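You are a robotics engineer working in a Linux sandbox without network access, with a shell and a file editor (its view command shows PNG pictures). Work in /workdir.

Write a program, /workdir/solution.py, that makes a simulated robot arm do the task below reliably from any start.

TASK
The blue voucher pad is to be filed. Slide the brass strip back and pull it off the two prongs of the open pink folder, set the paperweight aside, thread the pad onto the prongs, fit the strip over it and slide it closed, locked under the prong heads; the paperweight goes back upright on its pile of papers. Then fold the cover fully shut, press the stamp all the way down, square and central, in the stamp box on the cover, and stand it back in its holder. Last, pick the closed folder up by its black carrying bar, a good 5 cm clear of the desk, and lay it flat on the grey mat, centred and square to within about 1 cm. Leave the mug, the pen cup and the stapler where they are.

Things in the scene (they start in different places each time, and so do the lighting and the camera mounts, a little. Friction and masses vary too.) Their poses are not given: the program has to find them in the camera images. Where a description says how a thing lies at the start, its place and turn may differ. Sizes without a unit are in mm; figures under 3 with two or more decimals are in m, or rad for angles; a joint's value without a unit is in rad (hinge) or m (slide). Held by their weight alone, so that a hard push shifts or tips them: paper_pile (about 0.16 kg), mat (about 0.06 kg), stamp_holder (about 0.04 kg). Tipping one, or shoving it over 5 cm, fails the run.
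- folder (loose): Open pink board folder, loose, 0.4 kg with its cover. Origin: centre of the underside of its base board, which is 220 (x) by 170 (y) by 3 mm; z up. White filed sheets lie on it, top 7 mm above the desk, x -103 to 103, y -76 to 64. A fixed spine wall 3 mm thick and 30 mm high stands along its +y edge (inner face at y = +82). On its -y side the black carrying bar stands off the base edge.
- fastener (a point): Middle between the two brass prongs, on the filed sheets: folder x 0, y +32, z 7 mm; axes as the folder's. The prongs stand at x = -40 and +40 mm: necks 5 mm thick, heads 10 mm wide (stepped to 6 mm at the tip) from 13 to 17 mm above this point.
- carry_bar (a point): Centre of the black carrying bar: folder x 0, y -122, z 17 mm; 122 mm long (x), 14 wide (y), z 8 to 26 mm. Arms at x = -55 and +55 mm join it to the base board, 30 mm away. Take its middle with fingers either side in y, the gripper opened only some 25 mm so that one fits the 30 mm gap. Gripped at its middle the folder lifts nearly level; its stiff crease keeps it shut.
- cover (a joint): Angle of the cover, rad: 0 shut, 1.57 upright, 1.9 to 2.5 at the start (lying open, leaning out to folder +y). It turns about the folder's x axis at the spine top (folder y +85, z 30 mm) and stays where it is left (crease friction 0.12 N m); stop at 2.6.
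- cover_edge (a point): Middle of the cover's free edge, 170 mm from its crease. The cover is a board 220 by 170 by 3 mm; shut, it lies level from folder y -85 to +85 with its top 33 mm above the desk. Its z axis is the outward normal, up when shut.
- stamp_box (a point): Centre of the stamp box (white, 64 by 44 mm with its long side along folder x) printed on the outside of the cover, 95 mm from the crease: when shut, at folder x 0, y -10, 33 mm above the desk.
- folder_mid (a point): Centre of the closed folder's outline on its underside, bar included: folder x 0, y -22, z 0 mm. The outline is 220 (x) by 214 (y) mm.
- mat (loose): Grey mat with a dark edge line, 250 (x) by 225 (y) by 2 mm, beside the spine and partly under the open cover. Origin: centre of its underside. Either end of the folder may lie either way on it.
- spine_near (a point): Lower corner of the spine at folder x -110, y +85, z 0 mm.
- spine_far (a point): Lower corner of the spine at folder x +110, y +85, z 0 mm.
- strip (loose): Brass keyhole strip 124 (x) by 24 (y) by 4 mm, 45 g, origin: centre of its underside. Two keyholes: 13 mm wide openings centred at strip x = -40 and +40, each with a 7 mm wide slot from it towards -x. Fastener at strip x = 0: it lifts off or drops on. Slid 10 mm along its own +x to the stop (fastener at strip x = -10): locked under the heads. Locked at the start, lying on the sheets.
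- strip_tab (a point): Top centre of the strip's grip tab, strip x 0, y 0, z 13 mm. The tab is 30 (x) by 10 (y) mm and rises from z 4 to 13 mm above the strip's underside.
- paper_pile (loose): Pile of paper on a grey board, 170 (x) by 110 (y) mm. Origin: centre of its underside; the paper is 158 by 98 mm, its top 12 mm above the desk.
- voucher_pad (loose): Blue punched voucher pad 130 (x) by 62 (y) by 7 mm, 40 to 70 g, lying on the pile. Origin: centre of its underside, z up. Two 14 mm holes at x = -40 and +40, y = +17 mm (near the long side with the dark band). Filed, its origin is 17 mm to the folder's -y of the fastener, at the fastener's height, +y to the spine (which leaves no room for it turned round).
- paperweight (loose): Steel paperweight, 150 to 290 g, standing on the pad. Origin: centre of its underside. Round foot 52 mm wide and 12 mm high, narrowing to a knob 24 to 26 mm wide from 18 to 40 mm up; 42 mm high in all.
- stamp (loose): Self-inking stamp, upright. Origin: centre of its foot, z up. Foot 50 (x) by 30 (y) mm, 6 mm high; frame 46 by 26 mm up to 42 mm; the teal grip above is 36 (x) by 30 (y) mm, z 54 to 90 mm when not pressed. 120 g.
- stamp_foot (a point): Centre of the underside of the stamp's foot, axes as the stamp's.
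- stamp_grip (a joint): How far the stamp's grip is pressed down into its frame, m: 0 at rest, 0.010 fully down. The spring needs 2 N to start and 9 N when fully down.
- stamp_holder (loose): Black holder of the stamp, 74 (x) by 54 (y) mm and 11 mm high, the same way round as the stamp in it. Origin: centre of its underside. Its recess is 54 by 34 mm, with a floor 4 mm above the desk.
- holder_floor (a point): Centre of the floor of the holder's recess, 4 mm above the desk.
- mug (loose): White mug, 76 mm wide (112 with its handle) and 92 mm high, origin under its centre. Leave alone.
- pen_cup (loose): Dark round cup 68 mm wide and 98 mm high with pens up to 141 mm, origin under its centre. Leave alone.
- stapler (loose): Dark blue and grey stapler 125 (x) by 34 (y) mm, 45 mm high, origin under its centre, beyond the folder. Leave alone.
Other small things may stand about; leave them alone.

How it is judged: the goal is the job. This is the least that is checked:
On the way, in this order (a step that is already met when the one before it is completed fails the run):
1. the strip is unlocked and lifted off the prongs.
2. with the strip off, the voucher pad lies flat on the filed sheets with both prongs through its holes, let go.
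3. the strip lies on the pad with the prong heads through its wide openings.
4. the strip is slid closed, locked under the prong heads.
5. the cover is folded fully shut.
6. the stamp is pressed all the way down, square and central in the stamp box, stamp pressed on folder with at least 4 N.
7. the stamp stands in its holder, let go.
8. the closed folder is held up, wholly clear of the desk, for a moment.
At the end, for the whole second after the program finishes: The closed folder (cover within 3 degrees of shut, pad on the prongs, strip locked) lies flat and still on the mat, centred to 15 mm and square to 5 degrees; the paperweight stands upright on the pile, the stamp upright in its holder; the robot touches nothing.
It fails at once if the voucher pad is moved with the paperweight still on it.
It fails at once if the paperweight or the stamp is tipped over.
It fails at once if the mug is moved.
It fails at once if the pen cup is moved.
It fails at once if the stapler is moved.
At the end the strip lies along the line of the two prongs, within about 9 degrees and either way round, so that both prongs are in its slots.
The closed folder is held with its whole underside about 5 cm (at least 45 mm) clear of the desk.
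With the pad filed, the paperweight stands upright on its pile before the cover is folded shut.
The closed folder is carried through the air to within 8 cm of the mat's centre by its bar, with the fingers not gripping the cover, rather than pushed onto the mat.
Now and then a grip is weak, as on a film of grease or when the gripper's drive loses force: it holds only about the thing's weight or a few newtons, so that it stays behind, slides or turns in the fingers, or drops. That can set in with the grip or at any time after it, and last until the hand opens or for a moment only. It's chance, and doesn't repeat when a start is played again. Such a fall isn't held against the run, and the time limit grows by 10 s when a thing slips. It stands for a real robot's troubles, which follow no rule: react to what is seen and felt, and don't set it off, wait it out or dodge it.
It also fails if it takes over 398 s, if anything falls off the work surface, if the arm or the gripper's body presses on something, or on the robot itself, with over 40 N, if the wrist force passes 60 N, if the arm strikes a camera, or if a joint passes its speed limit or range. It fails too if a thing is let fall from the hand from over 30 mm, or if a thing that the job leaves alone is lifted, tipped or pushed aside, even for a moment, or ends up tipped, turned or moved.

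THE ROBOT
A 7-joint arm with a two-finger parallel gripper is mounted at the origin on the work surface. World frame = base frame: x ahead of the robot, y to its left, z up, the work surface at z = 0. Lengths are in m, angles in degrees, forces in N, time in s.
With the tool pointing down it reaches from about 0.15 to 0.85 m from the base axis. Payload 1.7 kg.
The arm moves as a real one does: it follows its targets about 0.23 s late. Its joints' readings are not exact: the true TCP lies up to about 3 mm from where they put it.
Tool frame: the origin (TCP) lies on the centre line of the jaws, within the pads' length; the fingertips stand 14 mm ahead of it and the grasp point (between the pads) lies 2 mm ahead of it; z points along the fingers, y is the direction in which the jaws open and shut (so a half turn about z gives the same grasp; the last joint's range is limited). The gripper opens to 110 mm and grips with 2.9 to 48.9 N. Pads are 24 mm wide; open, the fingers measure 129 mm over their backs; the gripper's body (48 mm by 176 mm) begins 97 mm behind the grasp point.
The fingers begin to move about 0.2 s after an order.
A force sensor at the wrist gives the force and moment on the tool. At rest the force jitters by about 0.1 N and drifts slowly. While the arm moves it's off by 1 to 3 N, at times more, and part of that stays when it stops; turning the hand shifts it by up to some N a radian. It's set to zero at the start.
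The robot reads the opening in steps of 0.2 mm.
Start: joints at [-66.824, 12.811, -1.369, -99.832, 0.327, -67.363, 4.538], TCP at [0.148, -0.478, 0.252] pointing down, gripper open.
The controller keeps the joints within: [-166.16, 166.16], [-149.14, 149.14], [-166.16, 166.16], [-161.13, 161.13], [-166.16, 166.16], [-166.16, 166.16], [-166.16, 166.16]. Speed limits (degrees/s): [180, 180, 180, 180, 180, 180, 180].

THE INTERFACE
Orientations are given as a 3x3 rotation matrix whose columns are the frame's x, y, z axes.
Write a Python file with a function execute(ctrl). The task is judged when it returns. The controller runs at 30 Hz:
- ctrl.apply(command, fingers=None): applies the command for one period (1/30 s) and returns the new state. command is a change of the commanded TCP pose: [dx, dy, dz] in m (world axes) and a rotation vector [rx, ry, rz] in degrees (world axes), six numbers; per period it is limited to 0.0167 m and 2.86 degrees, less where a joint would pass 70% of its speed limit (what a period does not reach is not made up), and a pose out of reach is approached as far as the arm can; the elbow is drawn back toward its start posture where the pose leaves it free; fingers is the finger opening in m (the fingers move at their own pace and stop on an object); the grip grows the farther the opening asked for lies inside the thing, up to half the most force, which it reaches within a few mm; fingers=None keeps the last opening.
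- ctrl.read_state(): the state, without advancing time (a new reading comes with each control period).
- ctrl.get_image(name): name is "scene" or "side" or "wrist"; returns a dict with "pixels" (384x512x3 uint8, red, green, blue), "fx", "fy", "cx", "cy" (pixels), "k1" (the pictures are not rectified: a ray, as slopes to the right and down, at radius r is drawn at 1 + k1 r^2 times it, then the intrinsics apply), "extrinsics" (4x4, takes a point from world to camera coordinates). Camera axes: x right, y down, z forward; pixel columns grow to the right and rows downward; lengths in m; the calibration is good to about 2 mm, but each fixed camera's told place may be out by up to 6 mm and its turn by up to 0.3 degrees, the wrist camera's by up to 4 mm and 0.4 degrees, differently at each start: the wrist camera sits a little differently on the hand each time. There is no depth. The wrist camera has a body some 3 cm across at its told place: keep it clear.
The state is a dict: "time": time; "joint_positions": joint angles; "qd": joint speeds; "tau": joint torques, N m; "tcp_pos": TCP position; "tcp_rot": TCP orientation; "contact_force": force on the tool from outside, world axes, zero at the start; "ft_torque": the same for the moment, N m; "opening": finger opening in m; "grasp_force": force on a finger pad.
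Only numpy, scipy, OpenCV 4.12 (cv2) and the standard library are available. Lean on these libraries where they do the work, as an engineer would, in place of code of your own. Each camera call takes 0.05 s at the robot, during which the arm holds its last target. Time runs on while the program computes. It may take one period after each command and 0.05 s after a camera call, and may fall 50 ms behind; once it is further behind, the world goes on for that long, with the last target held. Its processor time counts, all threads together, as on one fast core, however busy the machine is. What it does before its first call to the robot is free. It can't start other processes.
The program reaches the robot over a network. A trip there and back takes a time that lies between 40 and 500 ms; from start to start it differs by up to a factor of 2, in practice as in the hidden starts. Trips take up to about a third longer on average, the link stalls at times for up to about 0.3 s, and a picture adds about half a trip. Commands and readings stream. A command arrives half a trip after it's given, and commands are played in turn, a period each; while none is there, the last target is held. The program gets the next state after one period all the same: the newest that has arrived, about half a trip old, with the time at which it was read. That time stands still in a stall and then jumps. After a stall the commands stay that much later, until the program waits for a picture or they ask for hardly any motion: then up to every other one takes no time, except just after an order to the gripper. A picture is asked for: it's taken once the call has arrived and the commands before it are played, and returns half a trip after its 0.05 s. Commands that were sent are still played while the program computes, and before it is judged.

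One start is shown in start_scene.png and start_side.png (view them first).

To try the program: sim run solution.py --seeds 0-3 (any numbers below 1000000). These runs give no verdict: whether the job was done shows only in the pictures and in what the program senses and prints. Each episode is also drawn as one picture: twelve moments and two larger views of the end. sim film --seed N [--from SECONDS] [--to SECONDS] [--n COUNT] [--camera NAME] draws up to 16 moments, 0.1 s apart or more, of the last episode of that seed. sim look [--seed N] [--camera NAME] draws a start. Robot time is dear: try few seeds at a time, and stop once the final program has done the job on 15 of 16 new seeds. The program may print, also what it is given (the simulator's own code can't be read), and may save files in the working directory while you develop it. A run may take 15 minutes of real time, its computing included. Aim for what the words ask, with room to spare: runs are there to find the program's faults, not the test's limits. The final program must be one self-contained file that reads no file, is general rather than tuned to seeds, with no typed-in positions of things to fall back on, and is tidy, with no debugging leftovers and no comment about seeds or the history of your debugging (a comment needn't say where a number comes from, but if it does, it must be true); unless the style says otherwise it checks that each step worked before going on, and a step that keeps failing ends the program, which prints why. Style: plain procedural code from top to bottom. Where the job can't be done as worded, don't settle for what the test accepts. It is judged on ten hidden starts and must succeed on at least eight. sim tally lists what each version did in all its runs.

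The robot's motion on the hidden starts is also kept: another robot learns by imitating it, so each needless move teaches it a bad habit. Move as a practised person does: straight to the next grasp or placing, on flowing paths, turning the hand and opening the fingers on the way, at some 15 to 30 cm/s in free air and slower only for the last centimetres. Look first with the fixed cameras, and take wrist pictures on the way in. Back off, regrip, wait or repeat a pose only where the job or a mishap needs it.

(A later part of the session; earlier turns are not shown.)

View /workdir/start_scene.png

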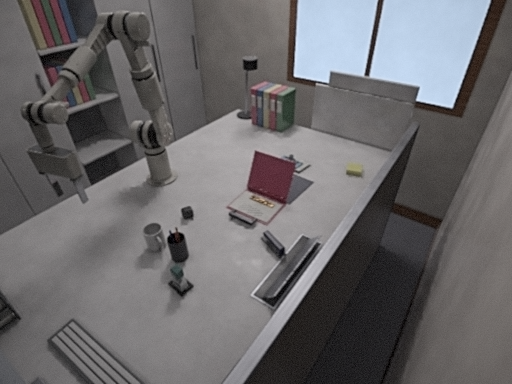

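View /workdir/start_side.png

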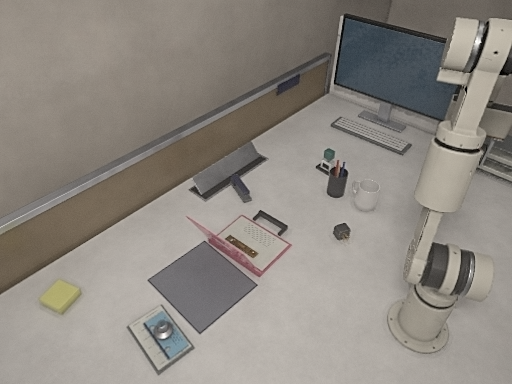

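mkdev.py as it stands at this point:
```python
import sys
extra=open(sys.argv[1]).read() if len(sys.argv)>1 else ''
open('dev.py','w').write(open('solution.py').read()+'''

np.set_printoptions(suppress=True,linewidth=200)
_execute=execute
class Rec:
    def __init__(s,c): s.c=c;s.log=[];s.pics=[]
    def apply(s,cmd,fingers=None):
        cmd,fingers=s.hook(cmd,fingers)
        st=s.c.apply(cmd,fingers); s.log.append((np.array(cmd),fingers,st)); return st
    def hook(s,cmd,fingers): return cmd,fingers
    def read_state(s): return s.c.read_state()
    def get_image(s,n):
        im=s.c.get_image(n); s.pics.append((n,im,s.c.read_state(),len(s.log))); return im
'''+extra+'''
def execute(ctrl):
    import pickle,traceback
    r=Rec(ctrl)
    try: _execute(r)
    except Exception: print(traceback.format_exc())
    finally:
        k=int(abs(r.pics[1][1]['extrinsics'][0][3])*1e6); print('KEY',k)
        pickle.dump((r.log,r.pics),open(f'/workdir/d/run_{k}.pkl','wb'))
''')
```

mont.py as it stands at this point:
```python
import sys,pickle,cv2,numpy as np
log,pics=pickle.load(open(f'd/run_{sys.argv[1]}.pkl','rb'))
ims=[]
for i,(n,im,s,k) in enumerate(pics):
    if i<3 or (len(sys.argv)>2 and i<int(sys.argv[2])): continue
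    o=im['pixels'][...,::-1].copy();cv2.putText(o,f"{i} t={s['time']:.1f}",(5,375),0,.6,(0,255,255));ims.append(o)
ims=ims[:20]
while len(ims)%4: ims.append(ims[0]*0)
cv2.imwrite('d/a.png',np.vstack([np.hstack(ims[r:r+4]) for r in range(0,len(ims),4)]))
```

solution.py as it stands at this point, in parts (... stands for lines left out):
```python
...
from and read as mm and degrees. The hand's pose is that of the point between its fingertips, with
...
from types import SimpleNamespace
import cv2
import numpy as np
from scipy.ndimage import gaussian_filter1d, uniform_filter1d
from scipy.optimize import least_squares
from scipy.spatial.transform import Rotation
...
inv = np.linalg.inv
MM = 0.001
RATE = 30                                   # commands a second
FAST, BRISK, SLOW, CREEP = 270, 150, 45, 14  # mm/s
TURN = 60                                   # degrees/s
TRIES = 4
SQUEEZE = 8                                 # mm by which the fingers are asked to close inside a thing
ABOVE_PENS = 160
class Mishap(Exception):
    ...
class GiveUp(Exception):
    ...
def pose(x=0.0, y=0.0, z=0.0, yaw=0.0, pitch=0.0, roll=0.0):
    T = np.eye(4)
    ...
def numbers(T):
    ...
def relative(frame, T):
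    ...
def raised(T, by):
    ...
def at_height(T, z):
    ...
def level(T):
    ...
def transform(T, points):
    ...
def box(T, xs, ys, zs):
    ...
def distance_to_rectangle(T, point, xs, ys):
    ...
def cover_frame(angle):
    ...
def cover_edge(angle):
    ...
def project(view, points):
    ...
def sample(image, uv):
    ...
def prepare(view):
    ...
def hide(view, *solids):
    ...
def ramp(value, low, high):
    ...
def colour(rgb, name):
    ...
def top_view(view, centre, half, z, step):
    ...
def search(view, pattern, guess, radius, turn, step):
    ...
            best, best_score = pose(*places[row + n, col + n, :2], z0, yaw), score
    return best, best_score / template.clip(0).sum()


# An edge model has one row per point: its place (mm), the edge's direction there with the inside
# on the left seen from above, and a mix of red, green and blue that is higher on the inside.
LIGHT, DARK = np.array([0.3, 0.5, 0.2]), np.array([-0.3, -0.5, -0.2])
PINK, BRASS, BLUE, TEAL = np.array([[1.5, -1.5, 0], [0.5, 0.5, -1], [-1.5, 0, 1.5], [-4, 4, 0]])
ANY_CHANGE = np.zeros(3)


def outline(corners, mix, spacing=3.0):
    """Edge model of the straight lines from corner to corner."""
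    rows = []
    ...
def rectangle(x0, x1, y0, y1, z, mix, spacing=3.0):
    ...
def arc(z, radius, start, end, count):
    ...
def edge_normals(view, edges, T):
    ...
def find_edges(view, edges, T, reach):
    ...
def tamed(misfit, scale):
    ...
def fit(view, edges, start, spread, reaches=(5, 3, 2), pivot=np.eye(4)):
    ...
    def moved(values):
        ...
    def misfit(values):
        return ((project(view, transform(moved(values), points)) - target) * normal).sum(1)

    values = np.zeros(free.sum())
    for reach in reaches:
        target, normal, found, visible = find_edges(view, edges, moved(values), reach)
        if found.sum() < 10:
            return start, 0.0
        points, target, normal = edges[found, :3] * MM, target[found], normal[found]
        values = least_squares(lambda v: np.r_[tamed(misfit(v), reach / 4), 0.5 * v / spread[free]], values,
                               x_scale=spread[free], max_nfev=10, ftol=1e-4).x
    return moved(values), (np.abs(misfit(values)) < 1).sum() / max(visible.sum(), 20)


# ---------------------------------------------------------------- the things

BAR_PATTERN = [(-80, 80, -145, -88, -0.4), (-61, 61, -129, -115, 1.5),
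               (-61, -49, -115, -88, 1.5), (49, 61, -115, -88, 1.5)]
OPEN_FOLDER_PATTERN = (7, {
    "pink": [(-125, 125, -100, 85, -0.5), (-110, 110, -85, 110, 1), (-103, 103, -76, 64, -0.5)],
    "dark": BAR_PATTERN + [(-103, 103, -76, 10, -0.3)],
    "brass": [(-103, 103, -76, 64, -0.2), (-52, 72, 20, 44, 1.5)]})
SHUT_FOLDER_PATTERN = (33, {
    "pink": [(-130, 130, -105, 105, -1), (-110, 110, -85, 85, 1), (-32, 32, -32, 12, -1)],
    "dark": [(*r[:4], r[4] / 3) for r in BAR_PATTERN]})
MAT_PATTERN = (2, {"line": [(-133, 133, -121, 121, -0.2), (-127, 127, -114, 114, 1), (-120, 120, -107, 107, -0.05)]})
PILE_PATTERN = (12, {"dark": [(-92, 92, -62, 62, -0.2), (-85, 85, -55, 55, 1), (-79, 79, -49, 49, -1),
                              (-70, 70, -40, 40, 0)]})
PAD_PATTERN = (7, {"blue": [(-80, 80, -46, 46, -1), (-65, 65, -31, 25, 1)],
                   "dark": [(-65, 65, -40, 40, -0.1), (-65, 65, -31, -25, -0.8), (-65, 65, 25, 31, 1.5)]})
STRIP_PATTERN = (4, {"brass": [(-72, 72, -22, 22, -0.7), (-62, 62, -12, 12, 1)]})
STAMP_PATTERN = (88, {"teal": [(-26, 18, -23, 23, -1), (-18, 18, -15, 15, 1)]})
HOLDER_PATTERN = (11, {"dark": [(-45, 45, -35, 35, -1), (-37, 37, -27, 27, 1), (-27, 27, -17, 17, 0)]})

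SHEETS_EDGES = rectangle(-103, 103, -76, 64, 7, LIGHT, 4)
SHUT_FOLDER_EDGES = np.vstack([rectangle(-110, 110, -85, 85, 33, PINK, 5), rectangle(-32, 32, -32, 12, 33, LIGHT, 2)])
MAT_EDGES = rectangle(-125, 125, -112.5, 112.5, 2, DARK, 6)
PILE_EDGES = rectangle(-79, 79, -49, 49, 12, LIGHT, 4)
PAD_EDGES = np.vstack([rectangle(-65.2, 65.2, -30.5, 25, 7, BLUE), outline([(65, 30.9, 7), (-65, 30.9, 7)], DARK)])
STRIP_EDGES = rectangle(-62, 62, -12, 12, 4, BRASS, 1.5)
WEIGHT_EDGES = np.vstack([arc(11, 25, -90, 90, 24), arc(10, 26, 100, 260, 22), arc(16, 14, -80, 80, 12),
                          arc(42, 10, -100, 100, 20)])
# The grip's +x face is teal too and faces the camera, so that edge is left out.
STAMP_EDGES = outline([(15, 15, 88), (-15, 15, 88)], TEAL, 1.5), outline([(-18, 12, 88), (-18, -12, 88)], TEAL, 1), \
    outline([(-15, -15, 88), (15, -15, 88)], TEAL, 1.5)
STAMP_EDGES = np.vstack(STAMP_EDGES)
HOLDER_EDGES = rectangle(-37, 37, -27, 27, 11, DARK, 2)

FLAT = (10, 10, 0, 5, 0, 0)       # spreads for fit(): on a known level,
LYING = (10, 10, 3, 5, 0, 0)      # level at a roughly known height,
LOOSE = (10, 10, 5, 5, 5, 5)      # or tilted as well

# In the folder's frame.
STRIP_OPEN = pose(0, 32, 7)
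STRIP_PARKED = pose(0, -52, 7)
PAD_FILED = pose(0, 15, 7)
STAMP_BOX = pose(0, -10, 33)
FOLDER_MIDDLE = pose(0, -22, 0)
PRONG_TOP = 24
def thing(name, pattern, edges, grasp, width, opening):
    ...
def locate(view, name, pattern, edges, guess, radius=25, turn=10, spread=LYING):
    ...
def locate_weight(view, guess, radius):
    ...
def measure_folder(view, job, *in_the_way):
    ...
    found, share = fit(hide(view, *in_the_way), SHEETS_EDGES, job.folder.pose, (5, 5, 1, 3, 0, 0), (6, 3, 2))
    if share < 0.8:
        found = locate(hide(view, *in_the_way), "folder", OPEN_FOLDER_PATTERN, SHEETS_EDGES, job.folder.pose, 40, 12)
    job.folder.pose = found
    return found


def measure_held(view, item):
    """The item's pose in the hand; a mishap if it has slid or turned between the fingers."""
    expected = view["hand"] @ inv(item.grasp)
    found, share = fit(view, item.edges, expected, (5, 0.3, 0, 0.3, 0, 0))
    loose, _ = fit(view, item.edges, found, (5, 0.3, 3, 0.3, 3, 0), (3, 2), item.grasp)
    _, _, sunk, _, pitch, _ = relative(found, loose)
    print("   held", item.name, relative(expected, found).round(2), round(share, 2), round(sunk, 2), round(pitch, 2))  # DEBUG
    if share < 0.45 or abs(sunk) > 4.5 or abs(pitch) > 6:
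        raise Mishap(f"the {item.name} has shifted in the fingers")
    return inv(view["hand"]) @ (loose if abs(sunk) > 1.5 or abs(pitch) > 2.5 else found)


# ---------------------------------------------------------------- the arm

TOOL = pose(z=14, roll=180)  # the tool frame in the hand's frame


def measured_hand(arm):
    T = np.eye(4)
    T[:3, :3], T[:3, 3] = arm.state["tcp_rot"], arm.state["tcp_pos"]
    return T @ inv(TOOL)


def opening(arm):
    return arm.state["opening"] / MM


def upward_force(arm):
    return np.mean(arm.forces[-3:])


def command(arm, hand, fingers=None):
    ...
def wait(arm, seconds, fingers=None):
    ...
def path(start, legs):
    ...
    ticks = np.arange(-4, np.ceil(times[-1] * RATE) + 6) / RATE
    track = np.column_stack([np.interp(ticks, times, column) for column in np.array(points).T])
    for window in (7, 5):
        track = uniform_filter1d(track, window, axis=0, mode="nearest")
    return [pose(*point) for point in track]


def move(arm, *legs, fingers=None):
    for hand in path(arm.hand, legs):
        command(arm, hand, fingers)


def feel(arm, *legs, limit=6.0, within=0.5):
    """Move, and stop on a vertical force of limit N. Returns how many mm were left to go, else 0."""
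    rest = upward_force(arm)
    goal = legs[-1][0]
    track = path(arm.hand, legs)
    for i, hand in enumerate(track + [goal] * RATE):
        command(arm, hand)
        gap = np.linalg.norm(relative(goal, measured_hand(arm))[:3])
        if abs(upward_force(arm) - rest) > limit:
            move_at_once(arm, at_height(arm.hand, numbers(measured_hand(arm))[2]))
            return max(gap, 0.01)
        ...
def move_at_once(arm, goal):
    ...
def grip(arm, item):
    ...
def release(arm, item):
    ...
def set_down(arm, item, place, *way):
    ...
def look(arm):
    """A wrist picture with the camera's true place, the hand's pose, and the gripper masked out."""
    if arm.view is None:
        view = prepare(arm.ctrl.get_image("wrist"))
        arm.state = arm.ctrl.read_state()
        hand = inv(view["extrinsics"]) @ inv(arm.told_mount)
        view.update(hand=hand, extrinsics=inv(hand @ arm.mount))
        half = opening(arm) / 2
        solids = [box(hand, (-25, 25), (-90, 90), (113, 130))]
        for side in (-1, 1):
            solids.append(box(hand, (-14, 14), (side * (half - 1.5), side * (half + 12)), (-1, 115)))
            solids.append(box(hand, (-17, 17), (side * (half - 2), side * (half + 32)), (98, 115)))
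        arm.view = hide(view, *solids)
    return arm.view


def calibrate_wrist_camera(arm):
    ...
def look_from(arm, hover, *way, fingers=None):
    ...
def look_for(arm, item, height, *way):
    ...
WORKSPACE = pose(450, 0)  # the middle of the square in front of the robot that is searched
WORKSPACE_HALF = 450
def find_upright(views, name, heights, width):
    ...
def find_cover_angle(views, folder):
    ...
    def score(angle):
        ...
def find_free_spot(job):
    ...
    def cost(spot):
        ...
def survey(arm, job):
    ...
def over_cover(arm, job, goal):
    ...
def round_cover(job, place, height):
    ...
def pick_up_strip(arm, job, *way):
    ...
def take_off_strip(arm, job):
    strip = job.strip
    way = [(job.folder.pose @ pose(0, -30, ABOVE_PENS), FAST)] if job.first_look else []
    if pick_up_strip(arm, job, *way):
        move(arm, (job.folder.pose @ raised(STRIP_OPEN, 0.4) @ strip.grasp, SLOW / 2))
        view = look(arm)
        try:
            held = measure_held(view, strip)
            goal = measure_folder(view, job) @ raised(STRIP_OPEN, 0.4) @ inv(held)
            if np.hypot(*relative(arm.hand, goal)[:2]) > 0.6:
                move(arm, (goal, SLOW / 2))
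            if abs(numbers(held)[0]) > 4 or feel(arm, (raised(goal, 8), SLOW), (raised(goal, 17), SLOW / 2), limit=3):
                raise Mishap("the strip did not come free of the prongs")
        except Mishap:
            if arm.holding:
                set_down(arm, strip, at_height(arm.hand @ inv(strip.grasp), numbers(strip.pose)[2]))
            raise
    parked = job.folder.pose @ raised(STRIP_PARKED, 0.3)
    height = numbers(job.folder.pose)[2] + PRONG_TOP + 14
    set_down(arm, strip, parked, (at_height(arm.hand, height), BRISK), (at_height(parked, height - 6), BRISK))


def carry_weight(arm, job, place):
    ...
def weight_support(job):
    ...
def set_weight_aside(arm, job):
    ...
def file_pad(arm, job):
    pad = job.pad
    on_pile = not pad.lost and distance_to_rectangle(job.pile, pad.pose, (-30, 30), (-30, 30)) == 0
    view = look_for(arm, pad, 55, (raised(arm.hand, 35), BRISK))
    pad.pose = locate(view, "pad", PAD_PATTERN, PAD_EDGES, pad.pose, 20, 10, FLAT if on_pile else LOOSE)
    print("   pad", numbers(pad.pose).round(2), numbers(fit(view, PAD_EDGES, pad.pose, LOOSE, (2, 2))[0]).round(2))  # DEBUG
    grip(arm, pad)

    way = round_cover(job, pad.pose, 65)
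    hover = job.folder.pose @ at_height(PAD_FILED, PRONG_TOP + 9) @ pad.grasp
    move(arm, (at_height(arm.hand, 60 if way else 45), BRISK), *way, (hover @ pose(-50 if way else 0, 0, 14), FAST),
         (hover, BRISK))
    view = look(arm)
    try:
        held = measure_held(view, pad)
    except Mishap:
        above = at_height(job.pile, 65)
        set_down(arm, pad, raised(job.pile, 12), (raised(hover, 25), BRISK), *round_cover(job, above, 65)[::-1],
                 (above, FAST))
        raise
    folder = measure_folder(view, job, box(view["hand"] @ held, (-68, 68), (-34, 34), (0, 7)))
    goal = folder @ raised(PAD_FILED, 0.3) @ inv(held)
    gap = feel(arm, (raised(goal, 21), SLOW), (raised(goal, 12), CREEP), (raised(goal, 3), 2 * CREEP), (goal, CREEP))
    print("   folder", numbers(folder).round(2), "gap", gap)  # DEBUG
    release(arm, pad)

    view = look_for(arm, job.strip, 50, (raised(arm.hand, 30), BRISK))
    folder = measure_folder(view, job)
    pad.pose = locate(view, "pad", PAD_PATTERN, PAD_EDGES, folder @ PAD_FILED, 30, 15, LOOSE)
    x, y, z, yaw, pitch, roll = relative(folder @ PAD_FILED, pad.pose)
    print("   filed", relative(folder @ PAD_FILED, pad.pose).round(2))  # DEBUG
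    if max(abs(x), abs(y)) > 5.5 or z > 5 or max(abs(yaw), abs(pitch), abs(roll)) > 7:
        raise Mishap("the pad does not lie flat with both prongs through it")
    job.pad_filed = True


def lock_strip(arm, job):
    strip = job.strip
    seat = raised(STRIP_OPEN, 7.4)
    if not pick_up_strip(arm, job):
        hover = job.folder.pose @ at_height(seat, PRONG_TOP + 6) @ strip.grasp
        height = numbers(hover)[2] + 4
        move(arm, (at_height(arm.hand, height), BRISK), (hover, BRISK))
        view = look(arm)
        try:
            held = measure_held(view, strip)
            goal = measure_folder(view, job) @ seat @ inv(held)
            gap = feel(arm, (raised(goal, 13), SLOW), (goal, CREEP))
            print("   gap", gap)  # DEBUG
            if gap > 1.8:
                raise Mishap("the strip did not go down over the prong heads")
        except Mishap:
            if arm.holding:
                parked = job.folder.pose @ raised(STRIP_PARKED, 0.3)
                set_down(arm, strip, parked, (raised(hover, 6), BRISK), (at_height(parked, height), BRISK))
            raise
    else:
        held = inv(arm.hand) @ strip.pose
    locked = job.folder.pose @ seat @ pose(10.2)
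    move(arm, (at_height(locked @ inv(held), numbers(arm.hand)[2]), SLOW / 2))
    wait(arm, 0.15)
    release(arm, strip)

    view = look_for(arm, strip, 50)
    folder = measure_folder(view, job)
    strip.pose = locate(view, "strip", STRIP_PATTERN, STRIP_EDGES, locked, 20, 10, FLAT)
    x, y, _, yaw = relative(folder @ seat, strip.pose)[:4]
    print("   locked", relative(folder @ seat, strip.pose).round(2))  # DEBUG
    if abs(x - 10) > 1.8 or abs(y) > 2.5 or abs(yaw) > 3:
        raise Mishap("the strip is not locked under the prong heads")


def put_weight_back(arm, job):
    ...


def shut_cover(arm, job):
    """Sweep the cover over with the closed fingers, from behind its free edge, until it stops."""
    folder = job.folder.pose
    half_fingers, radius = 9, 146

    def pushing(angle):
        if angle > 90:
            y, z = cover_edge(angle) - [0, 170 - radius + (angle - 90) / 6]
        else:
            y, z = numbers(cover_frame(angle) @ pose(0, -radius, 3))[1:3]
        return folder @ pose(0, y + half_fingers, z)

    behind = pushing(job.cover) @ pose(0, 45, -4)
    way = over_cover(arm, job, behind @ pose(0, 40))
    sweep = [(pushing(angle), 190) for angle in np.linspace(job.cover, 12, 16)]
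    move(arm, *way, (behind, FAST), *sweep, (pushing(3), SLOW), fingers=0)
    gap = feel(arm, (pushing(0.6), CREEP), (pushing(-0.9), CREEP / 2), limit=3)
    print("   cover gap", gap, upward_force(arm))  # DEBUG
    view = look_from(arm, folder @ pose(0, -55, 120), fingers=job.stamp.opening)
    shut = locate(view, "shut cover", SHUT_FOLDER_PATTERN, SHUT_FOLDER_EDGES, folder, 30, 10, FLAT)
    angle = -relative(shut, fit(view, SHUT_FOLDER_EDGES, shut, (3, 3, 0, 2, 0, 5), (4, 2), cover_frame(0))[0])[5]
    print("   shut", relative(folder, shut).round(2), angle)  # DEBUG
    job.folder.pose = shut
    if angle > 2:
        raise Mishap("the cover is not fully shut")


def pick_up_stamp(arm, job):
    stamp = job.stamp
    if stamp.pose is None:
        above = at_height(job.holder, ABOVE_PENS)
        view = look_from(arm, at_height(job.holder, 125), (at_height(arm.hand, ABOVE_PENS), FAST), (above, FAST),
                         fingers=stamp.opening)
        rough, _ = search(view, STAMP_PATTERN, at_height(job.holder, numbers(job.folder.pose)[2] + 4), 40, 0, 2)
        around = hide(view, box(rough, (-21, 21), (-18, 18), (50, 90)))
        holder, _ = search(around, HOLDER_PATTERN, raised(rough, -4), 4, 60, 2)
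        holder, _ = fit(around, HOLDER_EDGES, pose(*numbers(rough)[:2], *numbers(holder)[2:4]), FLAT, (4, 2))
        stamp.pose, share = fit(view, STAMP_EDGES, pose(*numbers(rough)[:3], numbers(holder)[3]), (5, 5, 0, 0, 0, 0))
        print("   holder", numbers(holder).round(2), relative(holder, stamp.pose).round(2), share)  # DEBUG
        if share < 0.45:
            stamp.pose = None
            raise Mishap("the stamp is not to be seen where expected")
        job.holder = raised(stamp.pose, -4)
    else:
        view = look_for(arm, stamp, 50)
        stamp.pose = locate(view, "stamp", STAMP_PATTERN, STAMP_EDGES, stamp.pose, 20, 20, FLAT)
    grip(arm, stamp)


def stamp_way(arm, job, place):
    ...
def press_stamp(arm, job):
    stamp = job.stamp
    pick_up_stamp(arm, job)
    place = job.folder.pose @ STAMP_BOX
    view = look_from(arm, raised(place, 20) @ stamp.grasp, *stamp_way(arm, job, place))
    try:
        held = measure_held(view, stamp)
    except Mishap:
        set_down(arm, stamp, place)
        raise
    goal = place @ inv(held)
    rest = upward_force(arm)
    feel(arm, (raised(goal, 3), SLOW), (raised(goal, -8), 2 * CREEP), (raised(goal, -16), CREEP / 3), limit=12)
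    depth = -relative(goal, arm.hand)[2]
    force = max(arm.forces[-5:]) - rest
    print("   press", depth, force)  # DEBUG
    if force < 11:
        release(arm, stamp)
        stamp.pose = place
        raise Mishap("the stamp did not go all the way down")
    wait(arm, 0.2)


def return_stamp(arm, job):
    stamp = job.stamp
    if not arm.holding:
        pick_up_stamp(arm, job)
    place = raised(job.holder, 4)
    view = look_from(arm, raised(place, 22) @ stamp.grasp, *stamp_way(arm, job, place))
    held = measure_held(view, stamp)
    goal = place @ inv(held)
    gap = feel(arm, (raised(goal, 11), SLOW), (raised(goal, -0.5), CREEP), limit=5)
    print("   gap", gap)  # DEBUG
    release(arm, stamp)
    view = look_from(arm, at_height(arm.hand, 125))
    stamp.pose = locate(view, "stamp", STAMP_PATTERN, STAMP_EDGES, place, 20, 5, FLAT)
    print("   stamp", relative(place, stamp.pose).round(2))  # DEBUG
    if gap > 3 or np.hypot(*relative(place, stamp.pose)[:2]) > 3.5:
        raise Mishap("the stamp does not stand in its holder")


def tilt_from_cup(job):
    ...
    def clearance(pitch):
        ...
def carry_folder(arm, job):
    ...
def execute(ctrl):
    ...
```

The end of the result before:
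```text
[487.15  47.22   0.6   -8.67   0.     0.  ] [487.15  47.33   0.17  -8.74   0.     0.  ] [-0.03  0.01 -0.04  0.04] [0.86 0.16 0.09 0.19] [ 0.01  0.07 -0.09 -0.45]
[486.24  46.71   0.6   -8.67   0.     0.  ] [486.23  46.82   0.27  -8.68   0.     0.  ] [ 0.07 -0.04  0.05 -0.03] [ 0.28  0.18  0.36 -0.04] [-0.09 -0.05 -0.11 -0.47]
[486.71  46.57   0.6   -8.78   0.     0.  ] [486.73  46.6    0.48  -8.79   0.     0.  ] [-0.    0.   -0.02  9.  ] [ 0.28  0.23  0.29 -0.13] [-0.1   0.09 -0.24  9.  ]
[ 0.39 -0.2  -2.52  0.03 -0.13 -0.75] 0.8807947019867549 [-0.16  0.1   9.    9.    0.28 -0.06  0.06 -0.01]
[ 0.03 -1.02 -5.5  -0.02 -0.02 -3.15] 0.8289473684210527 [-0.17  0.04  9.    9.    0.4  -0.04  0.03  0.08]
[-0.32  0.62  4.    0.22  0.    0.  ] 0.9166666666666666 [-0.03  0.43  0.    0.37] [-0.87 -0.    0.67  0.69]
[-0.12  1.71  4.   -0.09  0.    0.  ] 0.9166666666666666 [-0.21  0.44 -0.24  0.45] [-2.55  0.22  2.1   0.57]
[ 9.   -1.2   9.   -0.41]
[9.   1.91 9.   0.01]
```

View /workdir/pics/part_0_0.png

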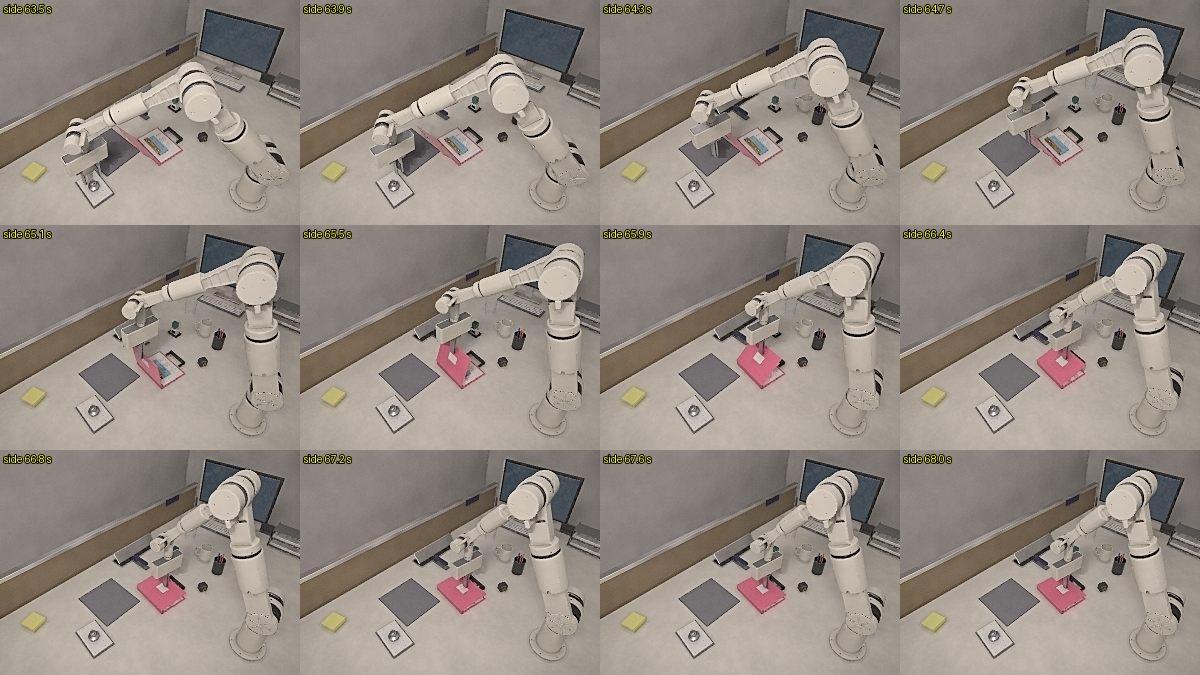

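```bash
cd /workdir; cat > ed.py <<'E'
s=open('solution.py').read()
def R(a,b):
    global s
    assert s.count(a)==1,(s.count(a),a)
    s=s.replace(a,b)
def between(a,b,new):
    global s
    i=s.index(a);j=s.index(b,i);s=s[:i]+new+s[j:]
def done(): open('solution.py','w').write(s)
E
python3 - <<'E'
from ed import *
R("rectangle(-32, 32, -32, 12, 33, LIGHT, 2)","rectangle(-30, 30, -31.3, 11.2, 33, LIGHT, 2)")
between("# The grip's +x face is teal","HOLDER_EDGES","STAMP_EDGES = rectangle(-17.2, 17.7, -14.7, 14.7, 88, DARK, 1.5)\n")
R("PINK, BRASS, BLUE, TEAL = np.array([[1.5, -1.5, 0], [0.5, 0.5, -1], [-1.5, 0, 1.5], [-4, 4, 0]])","PINK, BRASS, BLUE = np.array([[1.5, -1.5, 0], [0.5, 0.5, -1], [-1.5, 0, 1.5]])")
R("        arm.state = arm.ctrl.read_state()\n","        arm.state = arm.ctrl.read_state()\n        arm.forces = [arm.state[\"contact_force\"][2]]\n")
between("def measure_held","# ------",'''def measure_held(view, item):
    """Two fits of a held item's pose in the hand: as if it had stayed level at its height, and free.

    A mishap if it has slid or turned far between the fingers.
    """
    expected = view["hand"] @ inv(item.grasp)
    firm, _ = fit(view, item.edges, expected, (5, 0.3, 0, 0.3, 0, 0))
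    loose, share = fit(view, item.edges, firm, (5, 0.3, 3, 0.3, 3, 0), (3, 2), item.grasp)
    _, _, rise, _, pitch, _ = relative(firm, loose)
    print("   held", item.name, relative(expected, firm).round(2), round(share, 2), relative(expected, loose).round(2))  # DEBUG
    if share < 0.45 or abs(rise) > 5 or abs(pitch) > 7:
        raise Mishap(f"the {item.name} has shifted in the fingers")
    return inv(view["hand"]) @ firm, inv(view["hand"]) @ loose


def measure_held_stamp(view, stamp):
    """The stamp's pose in the hand. Hanging below the fingers it stays upright, but it may sink."""
    expected = view["hand"] @ inv(stamp.grasp)
    near_edge = outline([(-17.2, 12, 88), (-17.2, -12, 88)], DARK, 1)
    found, share = fit(view, near_edge, expected, (0, 0, 15, 0, 0, 0), (16, 4, 2))
    sunk = -relative(expected, found)[2]
    print("   held stamp", round(sunk, 2), share)  # DEBUG
    return inv(view["hand"]) @ (found if share > 0.6 and sunk > 2.5 else expected)


''')
R("""            held = measure_held(view, strip)
            goal = measure_folder(view, job) @ raised""","""            held, _ = measure_held(view, strip)
            goal = measure_folder(view, job) @ raised""")
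R("            held = measure_held(view, strip)","            held, _ = measure_held(view, strip)")
R("        held = measure_held(view, pad)","        _, held = measure_held(view, pad)")
between("def move(arm","def feel",'''def move(arm, *legs, fingers=None):
    """Move along the legs. Fingers that are to close wait until the hand is clear of where it was."""
    start = arm.hand
    closing = fingers is not None and fingers < opening(arm)
    track = path(start, legs)
    for i, hand in enumerate(track):
        clear = np.linalg.norm(relative(start, hand)[:3]) > 25 or i == len(track) - 1
        command(arm, hand, fingers if clear or not closing else None)


''')
between("    half_fingers, radius","    view = look_from(arm, folder @ pose(0, -55",'''
    def pushing(angle):
        # The fingers slide outwards on the rising cover and inwards on the falling one, so that
        # their friction helps it along instead of dragging the folder over the desk.
        if angle > 90:
            y, z = cover_edge(angle) - [0, 20 + 0.7 * (angle - 90)]
        else:
            y, z = numbers(cover_frame(angle) @ pose(0, -120 - angle / 3, 3))[1:3]
        return folder @ pose(0, y + 9, z)

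    behind = pushing(job.cover) @ pose(0, 35, -20)
    way = over_cover(arm, job, behind @ pose(0, 40))
    sweep = [(pushing(angle), BRISK) for angle in np.linspace(job.cover - 10, 8, 16)]
    move(arm, *way, (behind, FAST), (pushing(job.cover - 5), BRISK / 2), *sweep, (pushing(1.5), SLOW),
         (pushing(-0.3), CREEP), fingers=0)
    wait(arm, 0.2)
''')
between("        rough, _ = search(view, STAMP_PATTERN","    else:\n        view = look_for(arm, stamp",'''        rough, score = search(view, STAMP_PATTERN, at_height(job.holder, numbers(job.folder.pose)[2] + 4), 40, 0, 2)
        around = hide(view, box(rough, (-21, 21), (-18, 18), (50, 90)))
        holder, _ = search(around, HOLDER_PATTERN, raised(rough, -4), 4, 60, 2)
        top, _ = fit(view, STAMP_EDGES, pose(*numbers(rough)[:3], numbers(holder)[3]), FLAT)
        holder, share = fit(around, HOLDER_EDGES, raised(top, -4), (1, 1, 0, 3, 0, 0), (3, 2, 2))
        print("   holder", numbers(holder).round(2), relative(holder, top).round(2), share, score, relative(holder, job.holder).round())  # DEBUG
        if score < 0.2 or share < 0.45:
            raise Mishap("the stamp and its holder are not to be seen where expected")
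        job.holder, stamp.pose = holder, raised(holder, 4)
''')
between("    try:\n        held = measure_held(view, stamp)","    if force < 11",'''    goal = place @ inv(measure_held_stamp(view, stamp))
    rest = upward_force(arm)
    if not feel(arm, (raised(goal, 3), SLOW), (raised(goal, -9), 2 * CREEP), (raised(goal, -12), CREEP / 2), limit=12):
        feel(arm, (raised(goal, -15), CREEP / 3), limit=rest + 12 - upward_force(arm))
    force = max(arm.forces) - rest
    print("   press", -relative(goal, arm.hand)[2], force)  # DEBUG
''')
R("""    held = measure_held(view, stamp)
    goal = place @ inv(held)
""","""    goal = place @ inv(measure_held_stamp(view, stamp))
""")
R("lift = 78","lift = 82")
done()
E
python3 mkdev.py; time sim run dev.py --seeds 12; python3 mont.py 496109 3
```

View /workdir/d/a.png

```text
seed 12: ran (100.66 s, 0.85 s of it while the program computed)
  peaks (forces smoothed over 0.04 s; joint_speed as a share of its limit): {'wrist_N': 13.27, 'joint_speed': 0.33}
  printed:
       survey [[546.0, -40.0, -16.0], [367.0, 341.0, 0.0], [356.0, 347.0, -1.0], [583.0, 207.0, -3.0], [535.0, -440.0, 0.0], [475.0, -255.0, 0.0]] 146 0.63 0.46 0.78
      0.0 s  survey: done
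       folder [539.2  -38.55   0.68 -14.42   0.     0.  ] strip [ 9.52 31.34  6.98  0.2   0.    0.  ]
       grip strip 9.8 24.4
       held strip [ 0.16 -0.53  0.   -0.06  0.    0.  ] 0.81 [ 0.21 -0.53  0.99  0.04  0.07  0.  ]
     11.5 s  take off strip: done
       pile [357.43 341.03  -0.78  -0.5    0.     0.  ] weight [17.7  4.9  7.   0.   0.   0. ] spot [   0. -110.    0.    0.    0.    0.]
       grip paperweight 24.6 24.1
     19.3 s  set weight aside: done
       pad [366.59 333.91  11.22   1.81   0.     0.  ] [366.72 333.88  12.1    1.75  -0.45   0.68]
       grip pad 61.8 24.6
       held pad [ 0.17 -0.44  0.   -0.09  0.    0.  ] 0.94 [-0.03 -0.51  0.63 -0.03  1.42  0.  ]
       folder [539.09 -38.18   0.49 -14.41   0.     0.  ] gap 0.0
       filed [ 0.22 -0.21  0.61 -0.19 -0.02 -2.44]
     28.9 s  file pad: done
       folder [537.85 -41.29   0.38 -14.15   0.     0.  ] strip [  0.82 -52.19   7.29  -0.3    0.     0.  ]
       grip strip 9.8 24.5
       held strip [-0.22 -0.27  0.    0.02  0.    0.  ] 0.96 [-0.36 -0.35 -0.4  -0.04  0.8   0.  ]
       gap 0.0
       locked [10.09 -0.03 -0.12 -0.09  0.    0.  ]
     36.3 s  lock strip: done
       weight [-0.3 -0.4  0.   2.3  0.   0. ]
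       grip paperweight 24.6 24.1
       weight [-0.1 -0.2 12.   0.   0.   0. ]
     45.1 s  put weight back: done
       shut [-0.69 -0.54  0.   -0.06  0.    0.  ] 0.009182263521753668
     51.9 s  shut cover: done
       holder [ 530.94 -444.02    0.57   15.35    0.      0.  ] [-0.83 -0.43  4.   -2.21  0.    0.  ] 0.875 0.83827925 [  5.   3.  -1. -15.   0.   0.]
       grip stamp 29.9 24.4
       held stamp -1.0 0.9583333333333334
       press 10.3948967512279 13.270723537065962
     61.5 s  press stamp: done
       held stamp -0.94 1.0
       gap 0.0
       stamp [-0.7  -0.07  0.   -0.65  0.    0.  ]
     68.5 s  return stamp: done
       folder [536.94 -41.8    0.91 -14.23   0.     0.  ]
       cup [  -8. -100.   -5.   14.    0.    0.] 32 -22.117541916319794
       grip folder 13.9 24.4
       hanging [-6.59 12.06 -2.17 -0.55  1.17 18.87] 0.5 20.708247462211904 15.106
     76.9 s  carry folder: the folder hangs too low in the fingers
       folder [537.12 -42.15   0.63 -14.43   0.     0.  ]
       cup [  -7. -100.   -5.   14.    0.    0.] 32 -22.389573078452443
       grip folder 13.9 24.4
       hanging [-8.67 12.27 -2.13 -0.72  0.45 18.92] 0.4573170731707317 21.800526895193627 15.106
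     84.2 s  carry folder: the folder hangs too low in the fingers
       folder [537.8  -42.65   0.82 -14.68   0.     0.  ]
       cup [ -7. -99.  -5.  15.   0.   0.] 32 -22.66430027504765
       grip folder 13.9 24.4
       hanging [-10.17  11.93  -1.45  -0.59   0.59  18.91] 0.4906832298136646 22.426894133127682 15.106
     91.7 s  carry folder: the folder hangs too low in the fingers
       folder [538.46 -43.14   0.8  -14.86   0.     0.  ]
       cup [ -7. -99.  -5.  15.   0.   0.] 32 -22.95256755714057
       grip folder 13.9 24.4
       hanging [-6.42 12.12 -2.2  -0.93 -0.09 18.75] 0.44047619047619047 22.366391371893272 15.106
     99.1 s  carry folder: the folder hangs too low in the fingers
    stopped: the step 'carry folder' failed 4 times
    KEY 496109
seed 12 drawn, picture: /workdir/pics/film_22_12.png
1 run

real	1m10.865s
user	0m0.017s
sys	0m0.012s
```

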